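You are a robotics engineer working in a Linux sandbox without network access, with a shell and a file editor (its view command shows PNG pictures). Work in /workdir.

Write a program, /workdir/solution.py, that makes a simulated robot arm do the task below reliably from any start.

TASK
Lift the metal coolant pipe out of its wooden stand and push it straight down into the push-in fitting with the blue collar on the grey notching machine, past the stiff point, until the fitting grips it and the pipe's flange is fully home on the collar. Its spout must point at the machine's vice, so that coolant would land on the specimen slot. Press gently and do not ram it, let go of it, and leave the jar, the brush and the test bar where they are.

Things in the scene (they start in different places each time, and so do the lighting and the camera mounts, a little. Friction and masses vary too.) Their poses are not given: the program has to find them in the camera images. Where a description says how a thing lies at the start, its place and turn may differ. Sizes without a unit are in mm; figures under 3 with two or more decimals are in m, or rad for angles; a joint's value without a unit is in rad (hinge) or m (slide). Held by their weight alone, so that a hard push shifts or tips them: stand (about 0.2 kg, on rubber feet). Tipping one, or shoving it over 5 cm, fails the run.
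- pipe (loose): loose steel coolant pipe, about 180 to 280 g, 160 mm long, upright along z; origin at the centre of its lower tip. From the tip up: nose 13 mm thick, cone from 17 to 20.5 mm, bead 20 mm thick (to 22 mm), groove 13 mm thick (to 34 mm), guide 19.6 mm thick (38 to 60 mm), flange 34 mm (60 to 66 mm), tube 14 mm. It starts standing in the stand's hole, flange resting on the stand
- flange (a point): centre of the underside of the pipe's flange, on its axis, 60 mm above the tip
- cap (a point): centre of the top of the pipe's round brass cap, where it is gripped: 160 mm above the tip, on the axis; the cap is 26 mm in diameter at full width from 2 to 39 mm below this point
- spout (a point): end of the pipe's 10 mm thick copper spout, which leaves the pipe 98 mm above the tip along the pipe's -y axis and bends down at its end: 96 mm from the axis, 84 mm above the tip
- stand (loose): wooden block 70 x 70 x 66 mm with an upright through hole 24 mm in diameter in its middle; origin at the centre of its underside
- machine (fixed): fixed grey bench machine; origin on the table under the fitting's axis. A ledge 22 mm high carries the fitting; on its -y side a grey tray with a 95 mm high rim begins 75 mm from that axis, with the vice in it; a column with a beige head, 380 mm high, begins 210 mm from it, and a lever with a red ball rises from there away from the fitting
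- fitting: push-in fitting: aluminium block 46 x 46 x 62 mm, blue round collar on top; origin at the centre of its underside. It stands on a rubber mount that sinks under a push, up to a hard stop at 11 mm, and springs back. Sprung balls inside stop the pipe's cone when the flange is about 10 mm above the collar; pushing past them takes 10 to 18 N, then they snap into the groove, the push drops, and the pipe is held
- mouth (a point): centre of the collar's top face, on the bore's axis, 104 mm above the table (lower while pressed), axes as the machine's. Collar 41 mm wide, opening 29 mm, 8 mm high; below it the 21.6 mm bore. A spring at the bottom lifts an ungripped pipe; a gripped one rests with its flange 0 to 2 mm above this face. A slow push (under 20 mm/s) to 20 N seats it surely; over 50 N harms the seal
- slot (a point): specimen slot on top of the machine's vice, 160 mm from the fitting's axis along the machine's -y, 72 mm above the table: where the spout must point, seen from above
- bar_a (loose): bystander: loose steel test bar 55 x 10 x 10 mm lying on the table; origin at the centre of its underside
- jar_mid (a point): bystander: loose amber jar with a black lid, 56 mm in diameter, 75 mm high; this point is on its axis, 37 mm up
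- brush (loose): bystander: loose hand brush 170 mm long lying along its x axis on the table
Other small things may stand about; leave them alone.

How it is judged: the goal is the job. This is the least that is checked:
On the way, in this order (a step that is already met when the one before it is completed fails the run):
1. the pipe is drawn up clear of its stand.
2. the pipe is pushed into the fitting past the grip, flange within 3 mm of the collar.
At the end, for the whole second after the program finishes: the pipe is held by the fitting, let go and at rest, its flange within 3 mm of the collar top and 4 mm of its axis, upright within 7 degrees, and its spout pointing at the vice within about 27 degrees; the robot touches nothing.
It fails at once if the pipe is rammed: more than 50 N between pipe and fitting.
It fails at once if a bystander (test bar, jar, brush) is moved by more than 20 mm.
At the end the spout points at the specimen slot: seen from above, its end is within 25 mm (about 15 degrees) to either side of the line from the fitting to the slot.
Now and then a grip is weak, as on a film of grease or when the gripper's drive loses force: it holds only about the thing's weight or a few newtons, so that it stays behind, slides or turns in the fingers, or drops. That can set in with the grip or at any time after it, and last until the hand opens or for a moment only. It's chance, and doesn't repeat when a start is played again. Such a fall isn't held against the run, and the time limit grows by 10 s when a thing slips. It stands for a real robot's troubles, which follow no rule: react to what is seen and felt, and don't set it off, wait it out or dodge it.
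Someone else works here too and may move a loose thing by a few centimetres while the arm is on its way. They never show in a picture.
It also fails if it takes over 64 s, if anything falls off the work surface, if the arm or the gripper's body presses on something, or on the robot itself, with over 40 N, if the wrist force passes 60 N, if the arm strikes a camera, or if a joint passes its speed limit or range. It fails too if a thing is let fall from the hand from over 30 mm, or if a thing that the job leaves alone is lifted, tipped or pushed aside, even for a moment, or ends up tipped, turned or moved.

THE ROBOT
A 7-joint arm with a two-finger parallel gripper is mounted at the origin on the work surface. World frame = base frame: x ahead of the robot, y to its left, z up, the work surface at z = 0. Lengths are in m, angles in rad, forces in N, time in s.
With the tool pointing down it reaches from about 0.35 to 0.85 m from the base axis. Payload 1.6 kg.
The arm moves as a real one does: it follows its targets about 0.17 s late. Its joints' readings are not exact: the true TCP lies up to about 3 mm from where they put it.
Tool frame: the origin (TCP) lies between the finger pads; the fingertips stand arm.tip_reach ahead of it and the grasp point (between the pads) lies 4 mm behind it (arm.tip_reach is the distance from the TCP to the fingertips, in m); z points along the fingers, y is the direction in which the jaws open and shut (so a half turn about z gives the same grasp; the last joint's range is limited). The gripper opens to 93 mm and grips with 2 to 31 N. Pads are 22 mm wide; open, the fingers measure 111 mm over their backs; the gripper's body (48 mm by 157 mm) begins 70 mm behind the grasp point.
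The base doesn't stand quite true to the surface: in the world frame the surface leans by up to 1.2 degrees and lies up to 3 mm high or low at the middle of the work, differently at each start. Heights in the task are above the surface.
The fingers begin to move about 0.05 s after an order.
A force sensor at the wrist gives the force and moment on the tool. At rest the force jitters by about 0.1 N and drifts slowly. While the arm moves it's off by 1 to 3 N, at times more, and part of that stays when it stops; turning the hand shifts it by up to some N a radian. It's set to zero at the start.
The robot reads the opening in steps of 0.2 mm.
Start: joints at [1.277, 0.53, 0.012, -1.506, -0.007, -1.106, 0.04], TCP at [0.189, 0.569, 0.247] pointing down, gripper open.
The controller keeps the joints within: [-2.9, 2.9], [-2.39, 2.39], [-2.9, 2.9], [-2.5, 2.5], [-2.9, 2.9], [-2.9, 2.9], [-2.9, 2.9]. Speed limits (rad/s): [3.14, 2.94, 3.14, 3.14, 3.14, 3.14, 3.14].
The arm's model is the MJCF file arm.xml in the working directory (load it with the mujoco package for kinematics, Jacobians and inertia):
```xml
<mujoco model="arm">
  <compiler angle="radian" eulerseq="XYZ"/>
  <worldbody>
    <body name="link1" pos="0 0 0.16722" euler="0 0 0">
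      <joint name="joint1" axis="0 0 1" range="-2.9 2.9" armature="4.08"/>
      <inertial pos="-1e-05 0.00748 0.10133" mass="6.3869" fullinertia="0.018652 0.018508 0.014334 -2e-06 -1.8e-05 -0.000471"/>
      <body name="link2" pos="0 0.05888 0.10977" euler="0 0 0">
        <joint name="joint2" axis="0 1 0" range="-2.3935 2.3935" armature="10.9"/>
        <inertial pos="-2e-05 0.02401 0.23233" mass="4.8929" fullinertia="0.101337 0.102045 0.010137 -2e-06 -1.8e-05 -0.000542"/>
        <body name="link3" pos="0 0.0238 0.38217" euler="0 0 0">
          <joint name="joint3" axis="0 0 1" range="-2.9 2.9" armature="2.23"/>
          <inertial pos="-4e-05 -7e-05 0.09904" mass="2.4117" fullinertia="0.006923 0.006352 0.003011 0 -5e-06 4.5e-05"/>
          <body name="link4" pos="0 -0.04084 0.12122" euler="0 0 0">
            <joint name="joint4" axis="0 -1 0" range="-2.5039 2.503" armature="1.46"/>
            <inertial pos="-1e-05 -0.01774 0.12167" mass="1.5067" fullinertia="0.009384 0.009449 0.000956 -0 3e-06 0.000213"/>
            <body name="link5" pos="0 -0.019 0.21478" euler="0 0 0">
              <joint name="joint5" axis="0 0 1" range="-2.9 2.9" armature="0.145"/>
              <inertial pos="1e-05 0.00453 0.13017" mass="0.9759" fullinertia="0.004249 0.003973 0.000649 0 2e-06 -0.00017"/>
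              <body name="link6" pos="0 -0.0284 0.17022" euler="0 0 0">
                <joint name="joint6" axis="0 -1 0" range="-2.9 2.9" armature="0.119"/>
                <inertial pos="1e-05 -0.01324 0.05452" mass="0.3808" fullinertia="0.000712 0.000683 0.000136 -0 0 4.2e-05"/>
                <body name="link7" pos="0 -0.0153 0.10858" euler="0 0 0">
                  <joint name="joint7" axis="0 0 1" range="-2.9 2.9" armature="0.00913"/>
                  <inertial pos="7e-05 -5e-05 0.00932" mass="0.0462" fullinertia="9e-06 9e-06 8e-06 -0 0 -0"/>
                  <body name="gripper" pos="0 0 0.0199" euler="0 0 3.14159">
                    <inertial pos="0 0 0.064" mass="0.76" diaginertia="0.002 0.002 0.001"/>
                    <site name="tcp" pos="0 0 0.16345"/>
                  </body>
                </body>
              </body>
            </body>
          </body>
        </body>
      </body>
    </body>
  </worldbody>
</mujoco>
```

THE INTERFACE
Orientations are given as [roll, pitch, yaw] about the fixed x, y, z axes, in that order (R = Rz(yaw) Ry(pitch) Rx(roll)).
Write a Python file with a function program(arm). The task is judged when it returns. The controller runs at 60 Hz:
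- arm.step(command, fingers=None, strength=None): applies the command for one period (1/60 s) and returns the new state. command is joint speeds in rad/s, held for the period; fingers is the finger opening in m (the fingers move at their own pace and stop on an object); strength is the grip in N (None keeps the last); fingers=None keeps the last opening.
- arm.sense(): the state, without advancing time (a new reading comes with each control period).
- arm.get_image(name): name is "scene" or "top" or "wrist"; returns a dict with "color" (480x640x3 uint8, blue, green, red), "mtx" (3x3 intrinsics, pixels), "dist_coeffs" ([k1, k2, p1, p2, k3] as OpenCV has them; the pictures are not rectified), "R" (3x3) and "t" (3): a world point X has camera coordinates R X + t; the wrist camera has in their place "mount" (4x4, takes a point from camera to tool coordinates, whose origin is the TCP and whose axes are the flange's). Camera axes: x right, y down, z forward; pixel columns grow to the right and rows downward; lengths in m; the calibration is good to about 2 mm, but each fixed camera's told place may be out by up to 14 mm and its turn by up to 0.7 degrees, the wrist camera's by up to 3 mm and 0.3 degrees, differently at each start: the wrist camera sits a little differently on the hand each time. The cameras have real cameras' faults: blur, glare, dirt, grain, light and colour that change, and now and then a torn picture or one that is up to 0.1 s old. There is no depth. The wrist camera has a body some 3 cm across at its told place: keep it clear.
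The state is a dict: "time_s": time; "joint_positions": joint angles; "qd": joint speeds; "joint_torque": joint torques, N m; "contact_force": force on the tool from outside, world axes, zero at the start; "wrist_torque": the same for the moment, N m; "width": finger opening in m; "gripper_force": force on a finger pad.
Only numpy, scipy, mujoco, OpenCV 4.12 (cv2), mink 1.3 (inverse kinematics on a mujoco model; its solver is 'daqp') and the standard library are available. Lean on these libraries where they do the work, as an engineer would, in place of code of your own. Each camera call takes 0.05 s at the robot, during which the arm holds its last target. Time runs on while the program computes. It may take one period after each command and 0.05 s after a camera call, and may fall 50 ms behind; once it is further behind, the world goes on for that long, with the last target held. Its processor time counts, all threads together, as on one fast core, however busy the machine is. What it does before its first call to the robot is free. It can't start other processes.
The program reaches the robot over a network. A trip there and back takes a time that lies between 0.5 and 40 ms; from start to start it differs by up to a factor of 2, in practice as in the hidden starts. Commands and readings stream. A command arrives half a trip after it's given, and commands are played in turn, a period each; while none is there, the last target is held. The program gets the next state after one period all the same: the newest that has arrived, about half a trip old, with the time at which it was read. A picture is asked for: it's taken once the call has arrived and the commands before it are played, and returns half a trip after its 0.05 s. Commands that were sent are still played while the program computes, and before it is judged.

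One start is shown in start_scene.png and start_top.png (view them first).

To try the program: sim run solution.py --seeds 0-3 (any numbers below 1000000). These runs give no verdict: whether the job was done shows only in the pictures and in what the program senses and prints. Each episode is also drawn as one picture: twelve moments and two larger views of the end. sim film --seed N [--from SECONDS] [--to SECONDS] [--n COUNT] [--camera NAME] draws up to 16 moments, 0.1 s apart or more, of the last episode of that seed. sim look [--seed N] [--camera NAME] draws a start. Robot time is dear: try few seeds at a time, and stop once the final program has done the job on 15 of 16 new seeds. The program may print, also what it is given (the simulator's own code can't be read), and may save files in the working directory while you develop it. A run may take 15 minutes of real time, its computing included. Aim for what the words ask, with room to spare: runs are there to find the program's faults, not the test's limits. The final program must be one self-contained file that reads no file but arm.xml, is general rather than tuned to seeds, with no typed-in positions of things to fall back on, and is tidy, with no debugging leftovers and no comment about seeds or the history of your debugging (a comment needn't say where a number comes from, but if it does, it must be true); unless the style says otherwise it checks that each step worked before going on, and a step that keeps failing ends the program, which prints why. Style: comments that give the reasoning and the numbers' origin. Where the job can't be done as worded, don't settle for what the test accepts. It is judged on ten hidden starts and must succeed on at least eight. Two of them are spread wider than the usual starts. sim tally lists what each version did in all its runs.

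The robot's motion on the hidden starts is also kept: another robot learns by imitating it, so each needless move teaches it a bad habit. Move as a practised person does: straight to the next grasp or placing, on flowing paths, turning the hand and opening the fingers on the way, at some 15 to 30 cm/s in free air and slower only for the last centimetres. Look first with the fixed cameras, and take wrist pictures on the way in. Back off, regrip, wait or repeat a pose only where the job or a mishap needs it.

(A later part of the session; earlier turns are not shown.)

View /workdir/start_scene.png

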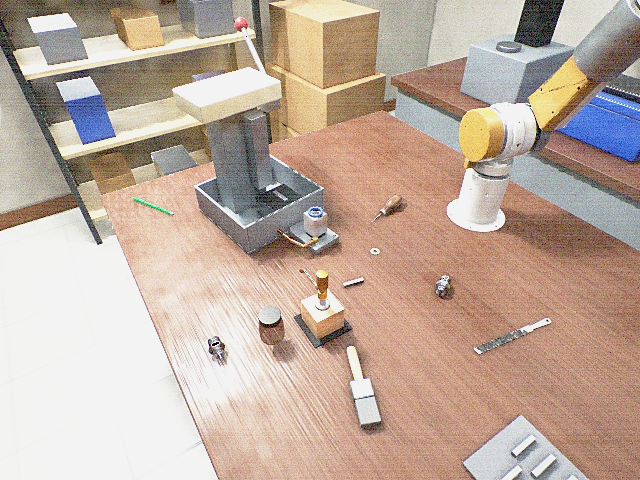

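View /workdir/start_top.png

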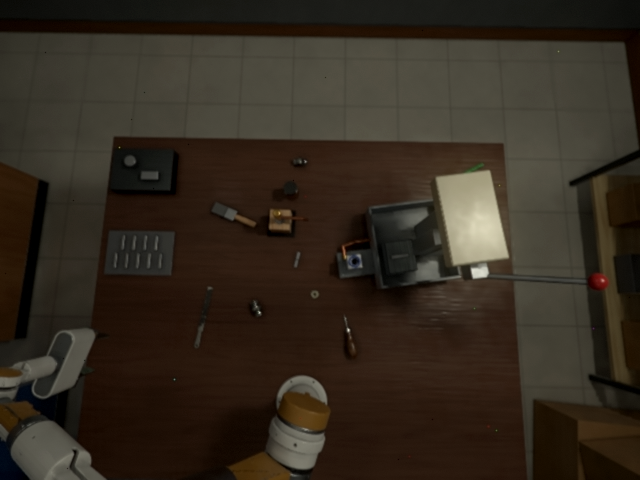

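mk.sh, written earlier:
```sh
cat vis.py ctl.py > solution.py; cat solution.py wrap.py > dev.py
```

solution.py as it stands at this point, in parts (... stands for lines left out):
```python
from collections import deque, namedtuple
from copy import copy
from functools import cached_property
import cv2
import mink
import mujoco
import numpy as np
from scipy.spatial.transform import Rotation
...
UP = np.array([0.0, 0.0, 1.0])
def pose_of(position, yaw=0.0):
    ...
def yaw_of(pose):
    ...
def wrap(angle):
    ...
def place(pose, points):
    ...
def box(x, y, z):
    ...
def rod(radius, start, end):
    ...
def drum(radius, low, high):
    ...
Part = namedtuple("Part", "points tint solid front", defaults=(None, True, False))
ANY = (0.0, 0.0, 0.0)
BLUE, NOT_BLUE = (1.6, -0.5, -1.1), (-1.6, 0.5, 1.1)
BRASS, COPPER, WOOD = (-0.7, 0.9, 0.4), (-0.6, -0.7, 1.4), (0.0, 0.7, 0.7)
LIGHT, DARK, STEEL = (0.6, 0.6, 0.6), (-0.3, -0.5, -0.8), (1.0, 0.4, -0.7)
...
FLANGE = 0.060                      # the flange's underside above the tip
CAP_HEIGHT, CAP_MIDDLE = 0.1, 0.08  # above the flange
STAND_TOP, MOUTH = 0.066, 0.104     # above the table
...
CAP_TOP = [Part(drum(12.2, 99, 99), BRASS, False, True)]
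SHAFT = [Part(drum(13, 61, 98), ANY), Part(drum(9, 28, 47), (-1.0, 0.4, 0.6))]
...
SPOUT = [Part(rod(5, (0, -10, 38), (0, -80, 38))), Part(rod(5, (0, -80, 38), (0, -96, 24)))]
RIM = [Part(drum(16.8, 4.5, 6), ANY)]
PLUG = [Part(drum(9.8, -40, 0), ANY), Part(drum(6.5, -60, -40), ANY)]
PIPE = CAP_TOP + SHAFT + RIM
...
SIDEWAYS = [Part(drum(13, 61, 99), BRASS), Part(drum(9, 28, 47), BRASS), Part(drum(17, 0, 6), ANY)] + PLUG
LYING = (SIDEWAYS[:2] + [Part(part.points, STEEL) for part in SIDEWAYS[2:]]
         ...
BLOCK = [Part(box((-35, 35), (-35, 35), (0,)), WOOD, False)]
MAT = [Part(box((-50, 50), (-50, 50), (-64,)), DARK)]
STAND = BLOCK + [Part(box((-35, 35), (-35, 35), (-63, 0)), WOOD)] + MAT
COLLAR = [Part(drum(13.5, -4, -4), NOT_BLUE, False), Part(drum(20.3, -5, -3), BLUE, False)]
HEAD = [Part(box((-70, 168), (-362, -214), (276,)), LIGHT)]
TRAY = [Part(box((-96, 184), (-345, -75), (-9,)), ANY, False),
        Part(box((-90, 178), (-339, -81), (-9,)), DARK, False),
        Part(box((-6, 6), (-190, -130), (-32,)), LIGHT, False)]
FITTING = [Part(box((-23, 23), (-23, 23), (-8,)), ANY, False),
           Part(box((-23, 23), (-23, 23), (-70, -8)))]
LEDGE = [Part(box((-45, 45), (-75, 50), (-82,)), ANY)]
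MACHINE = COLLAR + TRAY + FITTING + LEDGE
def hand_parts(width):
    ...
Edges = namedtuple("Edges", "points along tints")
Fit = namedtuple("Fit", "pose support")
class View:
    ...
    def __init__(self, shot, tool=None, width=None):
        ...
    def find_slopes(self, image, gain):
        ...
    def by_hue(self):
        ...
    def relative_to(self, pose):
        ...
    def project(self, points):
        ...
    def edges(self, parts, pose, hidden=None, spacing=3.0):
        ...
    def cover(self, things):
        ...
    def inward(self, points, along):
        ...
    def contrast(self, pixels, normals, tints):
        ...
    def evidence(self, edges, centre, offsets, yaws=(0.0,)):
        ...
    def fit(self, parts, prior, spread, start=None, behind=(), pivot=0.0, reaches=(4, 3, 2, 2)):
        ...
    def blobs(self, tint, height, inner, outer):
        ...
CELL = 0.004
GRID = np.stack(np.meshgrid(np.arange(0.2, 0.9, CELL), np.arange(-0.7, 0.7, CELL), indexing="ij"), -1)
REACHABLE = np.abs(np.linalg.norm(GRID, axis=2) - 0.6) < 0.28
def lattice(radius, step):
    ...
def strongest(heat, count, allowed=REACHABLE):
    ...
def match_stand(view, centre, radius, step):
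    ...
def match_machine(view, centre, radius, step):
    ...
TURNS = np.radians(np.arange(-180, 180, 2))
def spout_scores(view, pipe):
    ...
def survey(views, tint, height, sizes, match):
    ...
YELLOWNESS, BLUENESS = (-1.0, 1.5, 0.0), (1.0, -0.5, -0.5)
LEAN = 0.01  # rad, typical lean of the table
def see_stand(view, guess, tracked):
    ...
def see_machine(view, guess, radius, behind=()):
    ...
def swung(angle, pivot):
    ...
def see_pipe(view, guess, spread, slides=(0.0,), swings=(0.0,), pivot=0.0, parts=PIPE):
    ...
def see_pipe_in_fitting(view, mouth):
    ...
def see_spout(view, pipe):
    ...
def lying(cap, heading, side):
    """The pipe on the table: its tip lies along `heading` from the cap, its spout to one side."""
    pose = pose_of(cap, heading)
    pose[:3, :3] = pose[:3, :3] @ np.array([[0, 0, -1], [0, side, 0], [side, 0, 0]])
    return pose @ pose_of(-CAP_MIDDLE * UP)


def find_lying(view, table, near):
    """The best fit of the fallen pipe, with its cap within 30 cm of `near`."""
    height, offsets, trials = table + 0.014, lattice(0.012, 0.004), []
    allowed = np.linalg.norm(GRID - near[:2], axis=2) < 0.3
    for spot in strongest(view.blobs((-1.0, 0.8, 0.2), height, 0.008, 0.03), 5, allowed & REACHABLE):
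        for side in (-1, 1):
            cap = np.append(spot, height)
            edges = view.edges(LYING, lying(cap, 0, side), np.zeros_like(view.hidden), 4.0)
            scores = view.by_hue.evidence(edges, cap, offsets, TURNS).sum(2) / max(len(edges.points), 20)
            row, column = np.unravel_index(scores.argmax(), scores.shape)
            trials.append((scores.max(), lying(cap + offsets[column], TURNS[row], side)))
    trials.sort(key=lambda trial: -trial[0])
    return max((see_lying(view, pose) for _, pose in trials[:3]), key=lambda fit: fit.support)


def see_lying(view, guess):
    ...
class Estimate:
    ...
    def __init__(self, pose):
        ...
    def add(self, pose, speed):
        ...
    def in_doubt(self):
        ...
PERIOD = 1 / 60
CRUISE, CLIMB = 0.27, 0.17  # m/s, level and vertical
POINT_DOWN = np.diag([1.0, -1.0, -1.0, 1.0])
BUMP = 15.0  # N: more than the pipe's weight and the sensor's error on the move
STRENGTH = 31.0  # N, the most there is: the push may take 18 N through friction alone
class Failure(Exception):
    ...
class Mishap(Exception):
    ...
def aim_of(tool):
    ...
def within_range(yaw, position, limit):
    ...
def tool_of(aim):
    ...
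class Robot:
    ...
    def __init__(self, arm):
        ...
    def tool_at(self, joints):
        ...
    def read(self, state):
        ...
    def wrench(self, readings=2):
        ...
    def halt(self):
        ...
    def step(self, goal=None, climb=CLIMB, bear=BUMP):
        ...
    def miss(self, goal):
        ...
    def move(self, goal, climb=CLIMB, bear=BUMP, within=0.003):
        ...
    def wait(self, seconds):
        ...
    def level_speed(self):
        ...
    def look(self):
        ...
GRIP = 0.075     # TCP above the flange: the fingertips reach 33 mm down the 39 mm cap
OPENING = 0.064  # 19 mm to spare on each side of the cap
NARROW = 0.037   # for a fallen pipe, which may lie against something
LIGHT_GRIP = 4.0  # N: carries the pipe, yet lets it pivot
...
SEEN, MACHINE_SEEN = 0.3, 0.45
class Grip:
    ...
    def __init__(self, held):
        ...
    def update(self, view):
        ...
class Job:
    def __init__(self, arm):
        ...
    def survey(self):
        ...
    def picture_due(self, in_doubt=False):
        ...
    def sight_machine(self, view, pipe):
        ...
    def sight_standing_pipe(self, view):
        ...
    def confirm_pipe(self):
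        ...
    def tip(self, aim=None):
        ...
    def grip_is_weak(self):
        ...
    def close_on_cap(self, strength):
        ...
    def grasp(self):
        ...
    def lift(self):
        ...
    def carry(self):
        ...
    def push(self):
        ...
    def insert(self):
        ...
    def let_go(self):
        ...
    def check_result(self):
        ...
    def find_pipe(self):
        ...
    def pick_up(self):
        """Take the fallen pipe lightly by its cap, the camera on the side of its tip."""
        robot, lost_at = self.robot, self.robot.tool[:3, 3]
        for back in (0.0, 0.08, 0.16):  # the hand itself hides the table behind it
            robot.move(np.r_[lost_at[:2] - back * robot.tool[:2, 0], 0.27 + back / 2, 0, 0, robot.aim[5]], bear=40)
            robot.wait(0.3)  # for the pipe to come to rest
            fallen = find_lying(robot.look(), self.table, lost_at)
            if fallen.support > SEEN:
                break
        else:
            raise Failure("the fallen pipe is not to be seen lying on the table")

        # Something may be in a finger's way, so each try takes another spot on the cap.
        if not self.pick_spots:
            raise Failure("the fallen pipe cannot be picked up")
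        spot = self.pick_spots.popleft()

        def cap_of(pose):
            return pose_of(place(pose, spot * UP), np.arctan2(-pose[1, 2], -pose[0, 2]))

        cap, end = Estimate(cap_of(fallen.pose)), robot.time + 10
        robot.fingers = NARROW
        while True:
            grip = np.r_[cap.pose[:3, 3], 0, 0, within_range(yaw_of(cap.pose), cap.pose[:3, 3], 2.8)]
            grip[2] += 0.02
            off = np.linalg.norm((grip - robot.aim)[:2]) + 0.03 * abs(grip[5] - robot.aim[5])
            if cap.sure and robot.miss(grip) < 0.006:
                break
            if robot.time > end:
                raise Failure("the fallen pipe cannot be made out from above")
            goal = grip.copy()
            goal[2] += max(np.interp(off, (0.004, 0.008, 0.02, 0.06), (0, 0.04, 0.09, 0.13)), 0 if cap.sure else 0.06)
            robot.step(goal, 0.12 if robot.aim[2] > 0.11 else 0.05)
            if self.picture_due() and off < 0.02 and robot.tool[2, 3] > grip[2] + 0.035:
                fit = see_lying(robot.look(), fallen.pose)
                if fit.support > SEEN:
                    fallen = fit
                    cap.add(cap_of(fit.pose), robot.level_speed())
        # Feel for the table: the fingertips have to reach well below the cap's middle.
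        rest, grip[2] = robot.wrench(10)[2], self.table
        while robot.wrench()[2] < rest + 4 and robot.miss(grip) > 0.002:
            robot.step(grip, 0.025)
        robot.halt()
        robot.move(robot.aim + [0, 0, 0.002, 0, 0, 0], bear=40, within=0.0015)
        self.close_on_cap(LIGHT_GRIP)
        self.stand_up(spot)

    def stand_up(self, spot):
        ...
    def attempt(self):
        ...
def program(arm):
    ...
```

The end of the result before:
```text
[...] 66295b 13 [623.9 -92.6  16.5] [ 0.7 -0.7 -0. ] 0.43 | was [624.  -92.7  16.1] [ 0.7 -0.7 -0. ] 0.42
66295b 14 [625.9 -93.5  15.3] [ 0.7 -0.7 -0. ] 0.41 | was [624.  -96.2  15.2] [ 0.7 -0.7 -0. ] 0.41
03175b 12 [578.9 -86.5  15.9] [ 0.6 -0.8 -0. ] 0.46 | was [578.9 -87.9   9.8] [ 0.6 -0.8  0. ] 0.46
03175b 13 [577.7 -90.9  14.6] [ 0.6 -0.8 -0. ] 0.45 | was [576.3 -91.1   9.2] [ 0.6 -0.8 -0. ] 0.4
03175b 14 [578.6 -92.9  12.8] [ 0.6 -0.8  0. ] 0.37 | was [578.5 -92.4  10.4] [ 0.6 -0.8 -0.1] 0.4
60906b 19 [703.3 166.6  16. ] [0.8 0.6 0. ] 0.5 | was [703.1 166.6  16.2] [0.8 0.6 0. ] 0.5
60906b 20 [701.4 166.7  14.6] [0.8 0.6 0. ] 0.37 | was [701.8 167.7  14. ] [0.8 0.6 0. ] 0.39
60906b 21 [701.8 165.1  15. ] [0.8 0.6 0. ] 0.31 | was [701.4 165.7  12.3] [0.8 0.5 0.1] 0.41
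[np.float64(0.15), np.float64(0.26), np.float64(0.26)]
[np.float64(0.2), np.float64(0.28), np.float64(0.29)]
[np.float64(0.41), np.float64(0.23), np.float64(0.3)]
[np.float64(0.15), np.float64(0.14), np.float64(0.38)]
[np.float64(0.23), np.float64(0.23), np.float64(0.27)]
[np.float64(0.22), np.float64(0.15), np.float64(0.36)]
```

```bash
cd /workdir; python - <<'E'
s=open('vis.py').read()
def rep(a,b,c=1):
    global s
    assert a in s,a
    s=s.replace(a,b)
rep("def find_lying(view, table, near):","def find_lying(view, table, near, machine):")
rep("    allowed = np.linalg.norm(GRID - near[:2], axis=2) < 0.3\n","""    # The hand has no room within 4 cm of the tray.
    local = (GRID - machine[:2, 3]) @ machine[:2, :2]
    by_tray = (local[..., 1] < -0.035) & (np.abs(local[..., 0] - 0.044) < 0.18)
    allowed = REACHABLE & ~by_tray & (np.linalg.norm(GRID - near[:2], axis=2) < 0.3)
""")
rep("5, allowed & REACHABLE)","5, allowed)")
open('vis.py','w').write(s)
s=open('ctl.py').read()
rep("self.table, lost_at)","self.table, lost_at, self.machine.pose)")
open('ctl.py','w').write(s)
E
sh mk.sh; cat dev.py > inj_m.py; cat >> inj_m.py <<'E'
TAG='m'; OFF=[None]
_i2=View.__init__
def _m(self,shot,tool=None,width=None):
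    if tool is None:
        if OFF[0] is None:
            a=(abs(shot['t'][0])*1e6)%6.28; OFF[0]=0.04*np.array([np.cos(a),np.sin(a),0]); print('offset',OFF[0])
    elif not OFF[1:]:
        if tool[2,3]<0.2: OFF.append(1); print('moved at z',tool[2,3])
        else: tool=tool.copy(); tool[:3,3]+=OFF[0]
    _i2(self,shot,tool,width)
View.__init__=_m
E
sim run inj_m.py --seeds 17-19 | grep -v "^  printed"; cat solution.py
```

```text
seed 17: stopped at 3.09 s: the force at the wrist passed 60 N (3.09 s, 0.09 s of it while the program computed)
  peaks (forces smoothed over 0.04 s; joint_speed as a share of its limit): {'wrist_N': 62.74, 'joint_speed': 0.17}
    offset [-0.00590164 -0.03956224  0.        ]
    survey@0.0 grasp@0.0 let_go@3.0 find_pipe@3.0
    rec 85428m
seed 18: ran (13.01 s, 0.12 s of it while the program computed)
  peaks (forces smoothed over 0.04 s; joint_speed as a share of its limit): {'wrist_N': 23.1, 'joint_speed': 0.15}
    offset [ 0.00547302 -0.03962381  0.        ]
    moved at z 0.19453408438582445
    Pushed with 25 N to a depth of 74 mm; felt the snap.
    The spout points 0 degrees off the slot.
    Done: the pipe is seated and its spout points at the vice.
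    survey@0.0 grasp@0.0 lift@4.0 carry@4.7 push@6.6 let_go@10.1 check_result@10.8
    rec 49110m
seed 19: ran (13.71 s, 0.11 s of it while the program computed)
  peaks (forces smoothed over 0.04 s; joint_speed as a share of its limit): {'wrist_N': 26.71, 'joint_speed': 0.17}
    offset [-0.0257401   0.03061776  0.        ]
    moved at z 0.19463335349687452
    Mishap: the grip is weak; the pipe's place is now: stand.
    Pushed with 28 N to a depth of 73 mm; felt the snap.
    The spout points 2 degrees off the slot.
    Done: the pipe is seated and its spout points at the vice.
    survey@0.0 grasp@0.0 lift@3.8 let_go@4.4 find_pipe@4.5 grasp@4.7 lift@5.3 carry@6.0 push@7.6 let_go@10.9 check_result@11.5
    rec 41548m
seed 17 drawn, picture: /workdir/pics/film_48_17.png
seed 18 drawn, picture: /workdir/pics/film_48_18.png
seed 19 drawn, picture: /workdir/pics/film_48_19.png
3 run
from collections import deque, namedtuple
from copy import copy
from functools import cached_property

import cv2
import mink
import mujoco
import numpy as np
from scipy.spatial.transform import Rotation

cv2.setNumThreads(1)  # all threads' time is charged, so more threads gain nothing

# ---------------------------------------------------------------- geometry

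UP = np.array([0.0, 0.0, 1.0])


def pose_of(position, yaw=0.0):
    pose = np.eye(4)
    c, s = np.cos(yaw), np.sin(yaw)
    pose[:2, :2] = [[c, -s], [s, c]]
    pose[:3, 3] = position
    return pose


def yaw_of(pose):
    return np.arctan2(pose[1, 0], pose[0, 0])


def wrap(angle):
    return (angle + np.pi) % (2 * np.pi) - np.pi


def place(pose, points):
    return np.asarray(points) @ pose[:3, :3].T + pose[:3, 3]


def box(x, y, z):
    """Corners in m, from a list of values in mm for each axis."""
    return np.array([[i, j, k] for i in x for j in y for k in z]) / 1000


def rod(radius, start, end):
    """Points in m on the two rims of a cylinder given in mm."""
    axis = np.subtract(end, start) if start != end else UP
    u, v = np.linalg.svd([axis])[2][1:]
    turn = np.linspace(0, 2 * np.pi, 32, endpoint=False)[:, None]
    rim = radius * (np.cos(turn) * u + np.sin(turn) * v)
    return np.vstack([rim + start, rim + end]) / 1000


def drum(radius, low, high):
    return rod(radius, (0, 0, low), (0, 0, high))


# A thing is a list of convex parts, topmost first, since all cameras look down.
# `tint` (blue, green, red) is how a part's colour differs from what surrounds
# it: ANY if that depends on the background, None if its outline isn't used.
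# A `solid` part hides the parts after it; nothing hides one that is in `front`.
Part = namedtuple("Part", "points tint solid front", defaults=(None, True, False))
ANY = (0.0, 0.0, 0.0)
BLUE, NOT_BLUE = (1.6, -0.5, -1.1), (-1.6, 0.5, 1.1)
BRASS, COPPER, WOOD = (-0.7, 0.9, 0.4), (-0.6, -0.7, 1.4), (0.0, 0.7, 0.7)
LIGHT, DARK, STEEL = (0.6, 0.6, 0.6), (-0.3, -0.5, -0.8), (1.0, 0.4, -0.7)

# Sizes are the task's; those of the spout's ferrule and bend, the mat, ledge,
# tray, strip, head and fingers were measured in rectified pictures.
FLANGE = 0.060                      # the flange's underside above the tip
CAP_HEIGHT, CAP_MIDDLE = 0.1, 0.08  # above the flange
STAND_TOP, MOUTH = 0.066, 0.104     # above the table
# The pipe's frame is at its flange, so that it coincides with the stand's (at
# the block's top) or the machine's (at the mouth) when the pipe sits in them.
CAP_TOP = [Part(drum(12.2, 99, 99), BRASS, False, True)]
SHAFT = [Part(drum(13, 61, 98), ANY), Part(drum(9, 28, 47), (-1.0, 0.4, 0.6))]
# Only the spout's lit side shows, which would bias a fit: it gives the turn alone.
SPOUT = [Part(rod(5, (0, -10, 38), (0, -80, 38))), Part(rod(5, (0, -80, 38), (0, -96, 24)))]
RIM = [Part(drum(16.8, 4.5, 6), ANY)]
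PLUG = [Part(drum(9.8, -40, 0), ANY), Part(drum(6.5, -60, -40), ANY)]
PIPE = CAP_TOP + SHAFT + RIM
# Seen from the side, as when it lies on the table or hangs aslant.
SIDEWAYS = [Part(drum(13, 61, 99), BRASS), Part(drum(9, 28, 47), BRASS), Part(drum(17, 0, 6), ANY)] + PLUG
LYING = (SIDEWAYS[:2] + [Part(part.points, STEEL) for part in SIDEWAYS[2:]]
         + [Part(rod(4.5, (0, -10, 38), (0, -80, 38)), COPPER)])
BLOCK = [Part(box((-35, 35), (-35, 35), (0,)), WOOD, False)]
MAT = [Part(box((-50, 50), (-50, 50), (-64,)), DARK)]
STAND = BLOCK + [Part(box((-35, 35), (-35, 35), (-63, 0)), WOOD)] + MAT
COLLAR = [Part(drum(13.5, -4, -4), NOT_BLUE, False), Part(drum(20.3, -5, -3), BLUE, False)]
HEAD = [Part(box((-70, 168), (-362, -214), (276,)), LIGHT)]
TRAY = [Part(box((-96, 184), (-345, -75), (-9,)), ANY, False),
        Part(box((-90, 178), (-339, -81), (-9,)), DARK, False),
        Part(box((-6, 6), (-190, -130), (-32,)), LIGHT, False)]
FITTING = [Part(box((-23, 23), (-23, 23), (-8,)), ANY, False),
           Part(box((-23, 23), (-23, 23), (-70, -8)))]
LEDGE = [Part(box((-45, 45), (-75, 50), (-82,)), ANY)]
MACHINE = COLLAR + TRAY + FITTING + LEDGE


def hand_parts(width):
    half = 500 * width
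    fingers = [np.vstack([box((-11, 11), (side * half, side * (half + 8)), (8,)),
                          box((-12, 12), (side * half, side * (half + 14)), (-50,))])
               for side in (-1, 1)]
    slides = [box((-12, 14), (side * half, side * 80), (-62,)) for side in (-1, 1)]
    return [Part(points) for points in fingers + slides + [box((-24, 24), (-80, 80), (-74,))]]


# ------------------------------------------------------------------ vision

Edges = namedtuple("Edges", "points along tints")
Fit = namedtuple("Fit", "pose support")


class View:
    """One picture with its camera's pose, and the matching of outlines to it.

    Exposure and colour vary too much for thresholds, so things are found by
    how well their projected outlines lie on the picture's colour edges.
    """

    def __init__(self, shot, tool=None, width=None):
        image = cv2.medianBlur(shot["color"], 3).astype(np.float32)  # hot pixels
        self.matrix = np.array(shot["mtx"], float)
        self.tool = tool
        if tool is None:
            self.rotation, self.shift = np.array(shot["R"]), np.array(shot["t"])
        else:
            # The wrist lens blurs over some 5 pixels: half the size loses nothing.
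            image = cv2.pyrDown(image)
            self.matrix[:2] /= 2
            to_camera = np.linalg.inv(tool @ shot["mount"])
            self.rotation, self.shift = to_camera[:3, :3], to_camera[:3, 3]
        image = cv2.undistort(image, self.matrix, np.array(shot["dist_coeffs"], float))
        self.hidden = np.zeros(image.shape[:2], np.uint8)
        if tool is not None:
            self.edges(hand_parts(width), tool, self.hidden)
        level = np.median(image[::4, ::4][self.hidden[::4, ::4] == 0]) + 1
        self.image = cv2.GaussianBlur(image, (0, 0), 0.7) / np.float32(level)
        if tool is None:
            self.find_slopes(self.image, 1.0)
        else:
            # Blur mixes light, not pixel values: undo the gamma, or bright things look
            # too near. The gain keeps edges in the shade as telling as the others.
            shade = cv2.GaussianBlur(cv2.cvtColor(self.image, cv2.COLOR_BGR2GRAY), (0, 0), 7)
            self.find_slopes(0.5 * self.image ** 2, 1 / (shade + 0.1))

    def find_slopes(self, image, gain):
        self.slopes = [[cv2.Sobel(channel, -1, dx, 1 - dx, scale=1 / 8) * gain for dx in (1, 0)]
                       for channel in cv2.split(image)]
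        # An edge counts in full once it stands well above the grain.
        grain = np.median(np.linalg.norm([by_u[::4, ::4] for by_u, _ in self.slopes], axis=0))
        self.faint = np.float32(0.04 + 3 * grain)

    @cached_property
    def by_hue(self):
        """The same view with brightness played down: highlights wander over the shiny pipe."""
        view, logs = copy(self), np.log(self.image + np.float32(0.3))
        view.find_slopes(cv2.transform(logs, np.eye(3) - 0.8 / 3), 3.5)
        return view

    def relative_to(self, pose):
        """The same view, for points given in a thing's own frame."""
        view = copy(self)
        view.rotation, view.shift = self.rotation @ pose[:3, :3], self.rotation @ pose[:3, 3] + self.shift
        return view

    def project(self, points):
        local = points @ (self.matrix @ self.rotation).T + self.matrix @ self.shift
        return (local[..., :2] / np.maximum(local[..., 2:], 0.02)).astype(np.float32)

    def edges(self, parts, pose, hidden=None, spacing=3.0):
        """Points along the visible outlines; `hidden` collects what the parts cover."""
        hidden = self.hidden.copy() if hidden is None else hidden
        found = [(np.zeros((0, 3)),) * 3]
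        for part in parts:
            points = place(pose, part.points)
            pixels = self.project(points)
            hull = cv2.convexHull(pixels, returnPoints=False)[:, 0]
            if part.tint is not None:
                loop = np.append(hull, hull[0])
                run = np.append(0, np.cumsum(np.linalg.norm(np.diff(pixels[loop], axis=0), axis=1)))
                marks = np.arange(spacing / 2, min(run[-1], 2000), spacing)
                side = np.searchsorted(run, marks) - 1
                along = np.diff(points[loop], axis=0)[side]
                share = (marks - run[side]) / np.diff(run)[side]
                spots = points[loop][side] + along * share[:, None]
                u, v = np.round(self.project(spots)).astype(int).T
                keep = (u > 3) & (v > 3) & (u < hidden.shape[1] - 4) & (v < hidden.shape[0] - 4)
                keep[keep] = (hidden[v[keep], u[keep]] == 0) | part.front
                along *= 0.001 / np.linalg.norm(along, axis=1, keepdims=True)
                found.append((spots[keep], along[keep], np.tile(part.tint, (keep.sum(), 1))))
            if part.solid:
                outline = np.round(pixels[hull]).astype(np.int32)
                cv2.fillConvexPoly(hidden, outline, 1)
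                cv2.polylines(hidden, [outline], True, 1, 2)
        return Edges(*(np.vstack(column) for column in zip(*found)))

    def cover(self, things):
        """Mask of what the hand and a list of (parts, pose) hide."""
        hidden = self.hidden.copy()
        for parts, pose in things:
            self.edges([Part(part.points) for part in parts if part.solid], pose, hidden)
        return hidden

    def inward(self, points, along):
        step = self.project(points + along) - self.project(points)
        return step[..., ::-1] * np.float32([-1, 1]) / (np.linalg.norm(step, axis=-1, keepdims=True) + 1e-9)

    def contrast(self, pixels, normals, tints):
        """Colour slope across the outline at pixels[..., point], and the evidence (0 to 1) of an edge."""
        rows = pixels.reshape(-1, *pixels.shape[-2:])
        nu, nv = normals[..., 0], normals[..., 1]
        tinted = across = along = 0
        for (by_u, by_v), tint in zip(self.slopes, tints.T.astype(np.float32)):
            du, dv = (cv2.remap(slope, rows, None, cv2.INTER_LINEAR).reshape(pixels.shape[:-1])
                      for slope in (by_u, by_v))
            inwards = du * nu + dv * nv
            tinted, across, along = tinted + tint * inwards, across + inwards ** 2, along + (dv * nu - du * nv) ** 2
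        slope = np.where(tints.any(axis=1), tinted, np.sqrt(across))
        clean = np.maximum(slope - 0.5 * np.sqrt(along), 0)  # clutter slopes along the outline too
        return slope, clean / (clean + self.faint)

    def evidence(self, edges, centre, offsets, yaws=(0.0,)):
        """Edge evidence[yaw, offset, point] for an outline turned about `centre`, then shifted."""
        if not len(edges.points):
            return np.zeros((len(yaws), len(offsets), 0))
        turns = Rotation.from_rotvec(np.outer(yaws, UP)).as_matrix().transpose(0, 2, 1)[:, None]
        points = (edges.points - centre) @ turns + centre
        normals = self.inward(points, edges.along @ turns)
        return self.contrast(self.project(points + offsets[:, None]), normals, edges.tints)[1]

    def fit(self, parts, prior, spread, start=None, behind=(), pivot=0.0, reaches=(4, 3, 2, 2)):
        """Robust Gauss-Newton fit of a pose to the nearest edges.

        `spread` is the prior's standard deviation along and about the thing's
        own axes, at height `pivot` on it; `behind` lists (parts, pose) that may hide
        it. `support` is the share of the visible outline that ends up on an edge.
        """
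        covered = self.cover(behind)
        raised, lowered = pose_of(pivot * UP), pose_of(-pivot * UP)
        pose, prior = (prior if start is None else start) @ raised, prior @ raised
        for reach in reaches:
            points, along, tints = self.edges(parts, pose @ lowered, covered.copy(), 2.0)
            if len(points) < 15:
                return Fit(pose @ lowered, 0.0)
            pixels, normals = self.project(points), self.inward(points, along)
            steps = np.arange(-reach - 0.5, reach + 0.6, 0.5, dtype=np.float32)
            profile, evidence = self.contrast(pixels + steps[:, None, None] * normals, normals, tints)
            left, mid, right = profile[:-2], profile[1:-1], profile[2:]
            peaks = np.where((mid >= left) & (mid > right), evidence[1:-1], 0)
            best = (peaks * np.exp(-(steps[1:-1, None] / reach) ** 2)).argmax(axis=0), np.arange(len(points))
            bend = np.maximum(2 * mid[best] - left[best] - right[best], 1e-6)
            miss = steps[1:-1][best[0]] + 0.25 * np.clip((right[best] - left[best]) / bend, -1, 1)
            # How far each point moves along its normal as the pose changes.
            pull = np.c_[normals, -(normals * pixels).sum(axis=1)] @ self.matrix @ self.rotation
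            pull = pull @ pose[:3, :3] / (points @ self.rotation[2] + self.shift[2])[:, None]
            jacobian = np.c_[pull, np.cross((points - pose[:3, 3]) @ pose[:3, :3], pull)]
            back = np.linalg.inv(pose) @ prior
            to_prior = np.r_[back[:3, 3], Rotation.from_matrix(back[:3, :3]).as_rotvec()]
            stiffness = 1 / np.square(spread)
            change = np.zeros(6)
            for scale in (reach / 2, reach / 3, reach / 4):
                weighted = jacobian.T * (peaks[best] / (1 + ((miss - jacobian @ change) / scale) ** 2))
< truncated lines 291-758 >
...):
            robot.step(robot.goal, bear=25)
        if not 0.023 < robot.width < 0.028:
            raise Mishap("the fingers did not close on the cap")
        robot.holding = True

    def grasp(self):
        """Come down on the cap, with the jaws' axis along the spout so that the pipe hangs straight."""
        robot, end = self.robot, self.robot.time + 7
        while True:
            flange = self.pipe.pose[:3, 3].copy()
            yaw = within_range(yaw_of(self.pipe.pose), flange, 2.3)
            if self.place == "fitting":  # jaws centred on the bore set a leaning pipe upright
                jaws = pose_of(0, yaw)[:3, 1]
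                flange += jaws * (jaws @ (self.machine.pose[:3, 3] - flange))
            grip = np.r_[flange + GRIP * UP, 0, 0, yaw]
            off = np.linalg.norm((grip - robot.aim)[:2]) + 0.03 * np.linalg.norm((grip - robot.aim)[3:])
            if self.pipe.sure and robot.miss(grip) < 0.0045 and off < 0.001:
                break
            if robot.time > end:
                raise Mishap("the pipe is not to be seen where it should stand")
            # A funnel: the fingertips pass the cap's top, 33 mm up, only when it is between them.
            goal = grip.copy()
            goal[2] += max(np.interp(off, (0.008, 0.018, 0.09), (0, 0.042, 0.09)), 0 if self.pipe.sure else 0.045)
            if off > 0.022 and robot.aim[2] < grip[2] + 0.038:
                goal[:2] = robot.aim[:2]
            robot.fingers = OPENING
            robot.step(goal, 0.12)
            if self.picture_due(self.pipe.in_doubt()) and np.linalg.norm(robot.tool[:2, 3] - flange[:2]) < 0.14:
                self.sight_standing_pipe(robot.look())
        self.close_on_cap(STRENGTH)
        self.grip = Grip(np.linalg.inv(robot.tool) @ pose_of(flange, yaw_of(self.pipe.pose)))

    def lift(self):
        """Draw the pipe straight up until its tip is clear of the stand."""
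        robot, goal = self.robot, self.robot.aim.copy()
        top = self.pipe.pose[2, 3]
        goal[2] += self.machine.pose[2, 3] + 0.025 - self.tip(goal)[2]
        while self.tip(robot.aim)[2] < top + 0.02 or self.grip.in_doubt:
            robot.step(goal)
            if self.picture_due(self.grip.in_doubt):
                self.grip.update(robot.look())
            if self.grip_is_weak():
                # Better put back and taken afresh than lost on the way.
                while self.tip(robot.aim)[2] > top - FLANGE + 0.004:
                    goal[2] = robot.aim[2] + top - FLANGE + 0.003 - self.tip(robot.aim)[2]
                    robot.step(goal, 0.08, bear=6)
                    if self.picture_due(self.grip.in_doubt):
                        self.grip.update(robot.look())
                robot.move(robot.aim.copy(), bear=6)
                raise Mishap("the grip is weak")

    def carry(self):
        """Bring the tip to the fitting's mouth, with the spout towards the vice."""
        robot, end = self.robot, self.robot.time + 8
        self.place, turn_later = "loose", False
        while True:
            mouth = self.machine.pose[:3, 3]
            goal = aim_of(pose_of(0, yaw_of(self.machine.pose)) @ np.linalg.inv(self.grip.held))
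            if np.linalg.norm(goal[3:5]) < 0.05:  # no more than the table's lean and the fit's error
                goal[3:5] = 0
            # The hand keeps side-on to the column; a spout far astray is turned once in the fitting.
            turn_later = turn_later or abs(wrap(goal[5] - yaw_of(self.machine.pose))) > 1.0
            if turn_later:
                goal[5] = yaw_of(self.machine.pose)
            goal[:3] += mouth - self.tip(goal)
            off = np.linalg.norm((goal - robot.aim)[:2]) + 0.03 * np.linalg.norm((goal - robot.aim)[3:])
            sure = self.machine.sure and not self.grip.in_doubt
            if sure and off < 0.001 and self.tip()[2] < mouth[2] + 0.006:
                return
            if robot.time > end:
                raise Failure("the pipe cannot be lined up with the fitting")
            # The nose has 4 mm to spare in the bore; until centred it stays above the collar.
            goal[2] += np.interp(off, (0.003, 0.005, 0.04), (-0.02, 0.008, 0.025)) if sure else 0.015
            robot.step(goal, 0.045 if goal[2] < robot.aim[2] else CLIMB)
            if self.picture_due(self.grip.in_doubt or self.machine.in_doubt()):
                view = robot.look()
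                self.grip.update(view)
                if np.linalg.norm(self.tip() - mouth) < 0.15:
                    self.sight_machine(view, view.tool @ self.grip.held)

    def push(self):
        """Push the pipe home by feel; tell whether it went in or was blocked at the mouth."""
        robot = self.robot
        mouth, goal = self.machine.pose[:3, 3], robot.goal.copy()
        rest, end = robot.wrench(10), robot.time + 10
        slid, peak, snapped = self.grip.slide, 0.0, False
        while True:
            load = robot.wrench() - rest
            depth, force = mouth[2] - self.tip()[2], load[2]
            self.place = "fitting" if depth > 0.02 else "loose"
            if force > 14 and depth < 0.048:  # the balls would have let it sink to 61 mm by now
                robot.halt()
                return False
            peak = max(peak, force)
            snapped = snapped or (depth > 0.05 and peak > 8 and force < peak - 4)
            if force > 21:
                break
            if depth > 0.086 or robot.time > end:
                raise Mishap("the push does not build up")
            # Give way sideways, so that the bore centres the pipe. The moment about the
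            # wrist, 0.28 m above the contact, shows that force far better than the force reading.
            side = np.array([-load[4], load[3]]) / 0.28
            size = np.linalg.norm(side) + 1e-9
            goal[:2] += PERIOD * side / size * np.clip(0.002 * (size - 0.4), 0, 0.005)
            goal[2] = robot.aim[2] - 0.02
            free = mouth[2] - self.tip(robot.aim)[2] < 0.044 and force < 5
            # The arm gives 1 mm to 5 N and lags, so the push slows as it nears its end.
            robot.step(goal, 0.045 if free else np.clip(0.001 * (26 - force), 0.005, 0.017), bear=40)
            if depth > 0.045 and self.picture_due(self.grip.in_doubt):
                self.grip.update(robot.look())
            if depth > 0.045 and (slid - self.grip.slide > 0.007 or robot.grip < STRENGTH / 3):
                raise Mishap("the fingers slide on the cap")
        goal[2] = robot.aim[2]
        robot.step(goal, bear=40)
        self.grip.update(robot.look())
        robot.wait(0.1)
        # Home on the sunk mount is 60 + 11 mm deep; held up by the balls it would be 10 mm less.
        # A felt snap makes up for some error in that depth.
        depth = mouth[2] - self.tip()[2]
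        print(f"Pushed with {robot.wrench()[2] - rest[2]:.0f} N to a depth of {1000 * depth:.0f} mm;",
              "felt the snap." if snapped else "felt no snap.")
        if depth < (0.062 if snapped else 0.066):
            raise Mishap("the pipe did not pass the balls")
        self.seated = True
        return True

    def insert(self):
        robot = self.robot
        if self.place == "fitting":
            goal = robot.aim.copy()
            turn = yaw_of(self.machine.pose) - yaw_of(robot.tool @ self.grip.held)
            goal[5] = within_range(goal[5] + turn, goal, 2.3)
            goal[:2] += (self.machine.pose[:3, 3] - self.tip(goal))[:2]
            robot.move(goal, bear=25, within=0.007)  # the bore may hold the hand a little off
            if not (self.seated or self.push()):
                raise Mishap("the pipe is jammed in the fitting")
            return
        for _ in range(3):
            self.carry()
            if self.push():
                return
            print("Blocked at the mouth: backing off for another look.")
            goal = robot.aim.copy()
            goal[2] += self.machine.pose[2, 3] + 0.02 - self.tip(goal)[2]
            robot.move(goal, bear=40)
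            self.machine = Estimate(self.machine.pose)
        raise Failure("the pipe does not go into the fitting")

    def let_go(self):
        """Ease any push and open the fingers."""
        robot = self.robot
        held, robot.holding = robot.holding and robot.width > 0.02, False
        goal = np.r_[robot.tool[:3, 3], robot.aim[3:]] if held else robot.aim + 0.15 * robot.speed
        if self.place == "fitting":
            turn = yaw_of(robot.tool @ self.grip.held if held else self.pipe.pose)
            self.pipe = Estimate(pose_of(self.machine.pose[:3, 3], turn))
            if held:  # the mount, about 1.2 N/mm, is let up rather than left to spring
                goal[2] += np.clip(robot.wrench()[2] / 1200, 0, 0.01)
                robot.move(goal, 0.06, bear=45)
        robot.fingers, end = (NARROW if self.place == "loose" else OPENING), robot.time + 0.6
        while robot.width < 0.034 and robot.time < end:
            robot.step(goal, bear=45)

    def check_result(self):
        """Rise clear of the cap and look at the spout."""
        goal = self.robot.goal.copy()
        goal[2] = self.pipe.pose[2, 3] + GRIP + 0.055
        self.robot.move(goal, within=0.012)
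        if not self.confirm_pipe():
            raise Failure("the pipe felt seated, but cannot be made out in the fitting")
        turn = wrap(yaw_of(self.pipe.pose) - yaw_of(self.machine.pose))
        print(f"The spout points {np.degrees(abs(turn)):.0f} degrees off the slot.")
        if abs(turn) > 0.15:  # of the 0.26 allowed
            raise Mishap("the spout has to be turned")

    # After a mishap.

    def find_pipe(self):
        """Look for the pipe in the hole under the hand, if there is one."""
        robot = self.robot
        robot.move(robot.goal, bear=45)
        if np.linalg.norm(robot.tool[:2, 3] - self.machine.pose[:2, 3]) < 0.04:
            self.place, self.pipe = "fitting", Estimate(pose_of(self.machine.pose[:3, 3], yaw_of(self.pipe.pose)))
        elif np.linalg.norm(robot.tool[:2, 3] - self.pipe.pose[:2, 3]) < 0.08:
            self.place = "stand"
        if self.place != "loose" and not (self.confirm_pipe() or self.seated):
            self.place = "loose"

    def pick_up(self):
        """Take the fallen pipe lightly by its cap, the camera on the side of its tip."""
        robot, lost_at = self.robot, self.robot.tool[:3, 3]
        for back in (0.0, 0.08, 0.16):  # the hand itself hides the table behind it
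            robot.move(np.r_[lost_at[:2] - back * robot.tool[:2, 0], 0.27 + back / 2, 0, 0, robot.aim[5]], bear=40)
            robot.wait(0.3)  # for the pipe to come to rest
            fallen = find_lying(robot.look(), self.table, lost_at, self.machine.pose)
            if fallen.support > SEEN:
                break
        else:
            raise Failure("the fallen pipe is not to be seen lying on the table")

        # Something may be in a finger's way, so each try takes another spot on the cap.
        if not self.pick_spots:
            raise Failure("the fallen pipe cannot be picked up")
        spot = self.pick_spots.popleft()

        def cap_of(pose):
            return pose_of(place(pose, spot * UP), np.arctan2(-pose[1, 2], -pose[0, 2]))

        cap, end = Estimate(cap_of(fallen.pose)), robot.time + 10
        robot.fingers = NARROW
        while True:
            grip = np.r_[cap.pose[:3, 3], 0, 0, within_range(yaw_of(cap.pose), cap.pose[:3, 3], 2.8)]
            grip[2] += 0.02
            off = np.linalg.norm((grip - robot.aim)[:2]) + 0.03 * abs(grip[5] - robot.aim[5])
            if cap.sure and robot.miss(grip) < 0.006:
                break
            if robot.time > end:
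                raise Failure("the fallen pipe cannot be made out from above")
            goal = grip.copy()
            goal[2] += max(np.interp(off, (0.004, 0.008, 0.02, 0.06), (0, 0.04, 0.09, 0.13)), 0 if cap.sure else 0.06)
            robot.step(goal, 0.12 if robot.aim[2] > 0.11 else 0.05)
            if self.picture_due() and off < 0.02 and robot.tool[2, 3] > grip[2] + 0.035:
                fit = see_lying(robot.look(), fallen.pose)
                if fit.support > SEEN:
                    fallen = fit
                    cap.add(cap_of(fit.pose), robot.level_speed())
        # Feel for the table: the fingertips have to reach well below the cap's middle.
        rest, grip[2] = robot.wrench(10)[2], self.table
        while robot.wrench()[2] < rest + 4 and robot.miss(grip) > 0.002:
            robot.step(grip, 0.025)
        robot.halt()
        robot.move(robot.aim + [0, 0, 0.002, 0, 0, 0], bear=40, within=0.0015)
        self.close_on_cap(LIGHT_GRIP)
        self.stand_up(spot)

    def stand_up(self, spot):
        """Raise the pipe about its tip, the cap pivoting between the pads, then grip it firmly.

        The pads' friction leaves it aslant; the hand tilts to make up for that.
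        """
        robot, start = self.robot, self.robot.aim.copy()
        ahead, length = robot.tool[:3, 0], FLANGE + spot
        goal = start.copy()
        for angle in np.linspace(0, np.pi / 2, 120):
            goal[:3] = start[:3] + length * (1 - np.cos(angle)) * ahead
            goal[2] = start[2] + (self.table + length - 0.008 - start[2]) * np.sin(angle)
            robot.step(goal, bear=25)
        robot.move(goal, bear=25)
        robot.strength = STRENGTH
        robot.wait(0.1)
        goal[2] = self.table + MOUTH + 0.025 + length
        robot.move(goal, bear=25, within=0.01)
        view = robot.look()
        fit = max((see_pipe(view, view.tool @ pose_of((across, 0, GRIP)) @ POINT_DOWN,
                            (0.003, 0.002, 0.01, 0.005, 0.05, 0.001), GRIP - spot + np.arange(-0.016, 0.009, 0.002),
                            np.arange(-30, 2) * 0.04, GRIP, SIDEWAYS) for across in (-0.004, 0.0, 0.004)),
                  key=lambda fit: fit.support)
        if fit.support < SEEN:
            raise Failure("the pipe cannot be made out in the hand")
        turn = TURNS[spout_scores(view, fit.pose).argmax()]
        self.grip = Grip(np.linalg.inv(view.tool) @ fit.pose @ pose_of(0, turn))

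    def attempt(self):
        try:
            if self.place == "loose":
                self.pick_up()
            else:
                self.grasp()
                if self.place == "stand":
                    self.lift()
            self.insert()
        except Mishap:
            self.let_go()
            self.find_pipe()
            raise
        self.let_go()
        self.check_result()


def program(arm):
    try:
        job = Job(arm)
        for _ in range(5):
            try:
                job.attempt()
                print("Done: the pipe is seated and its spout points at the vice.")
                return
            except Mishap as mishap:
                print(f"Mishap: {mishap}; the pipe's place is now: {job.place}.")
        raise Failure("too many mishaps")
    except Failure as failure:
        print(f"Stopped: {failure}.")
```

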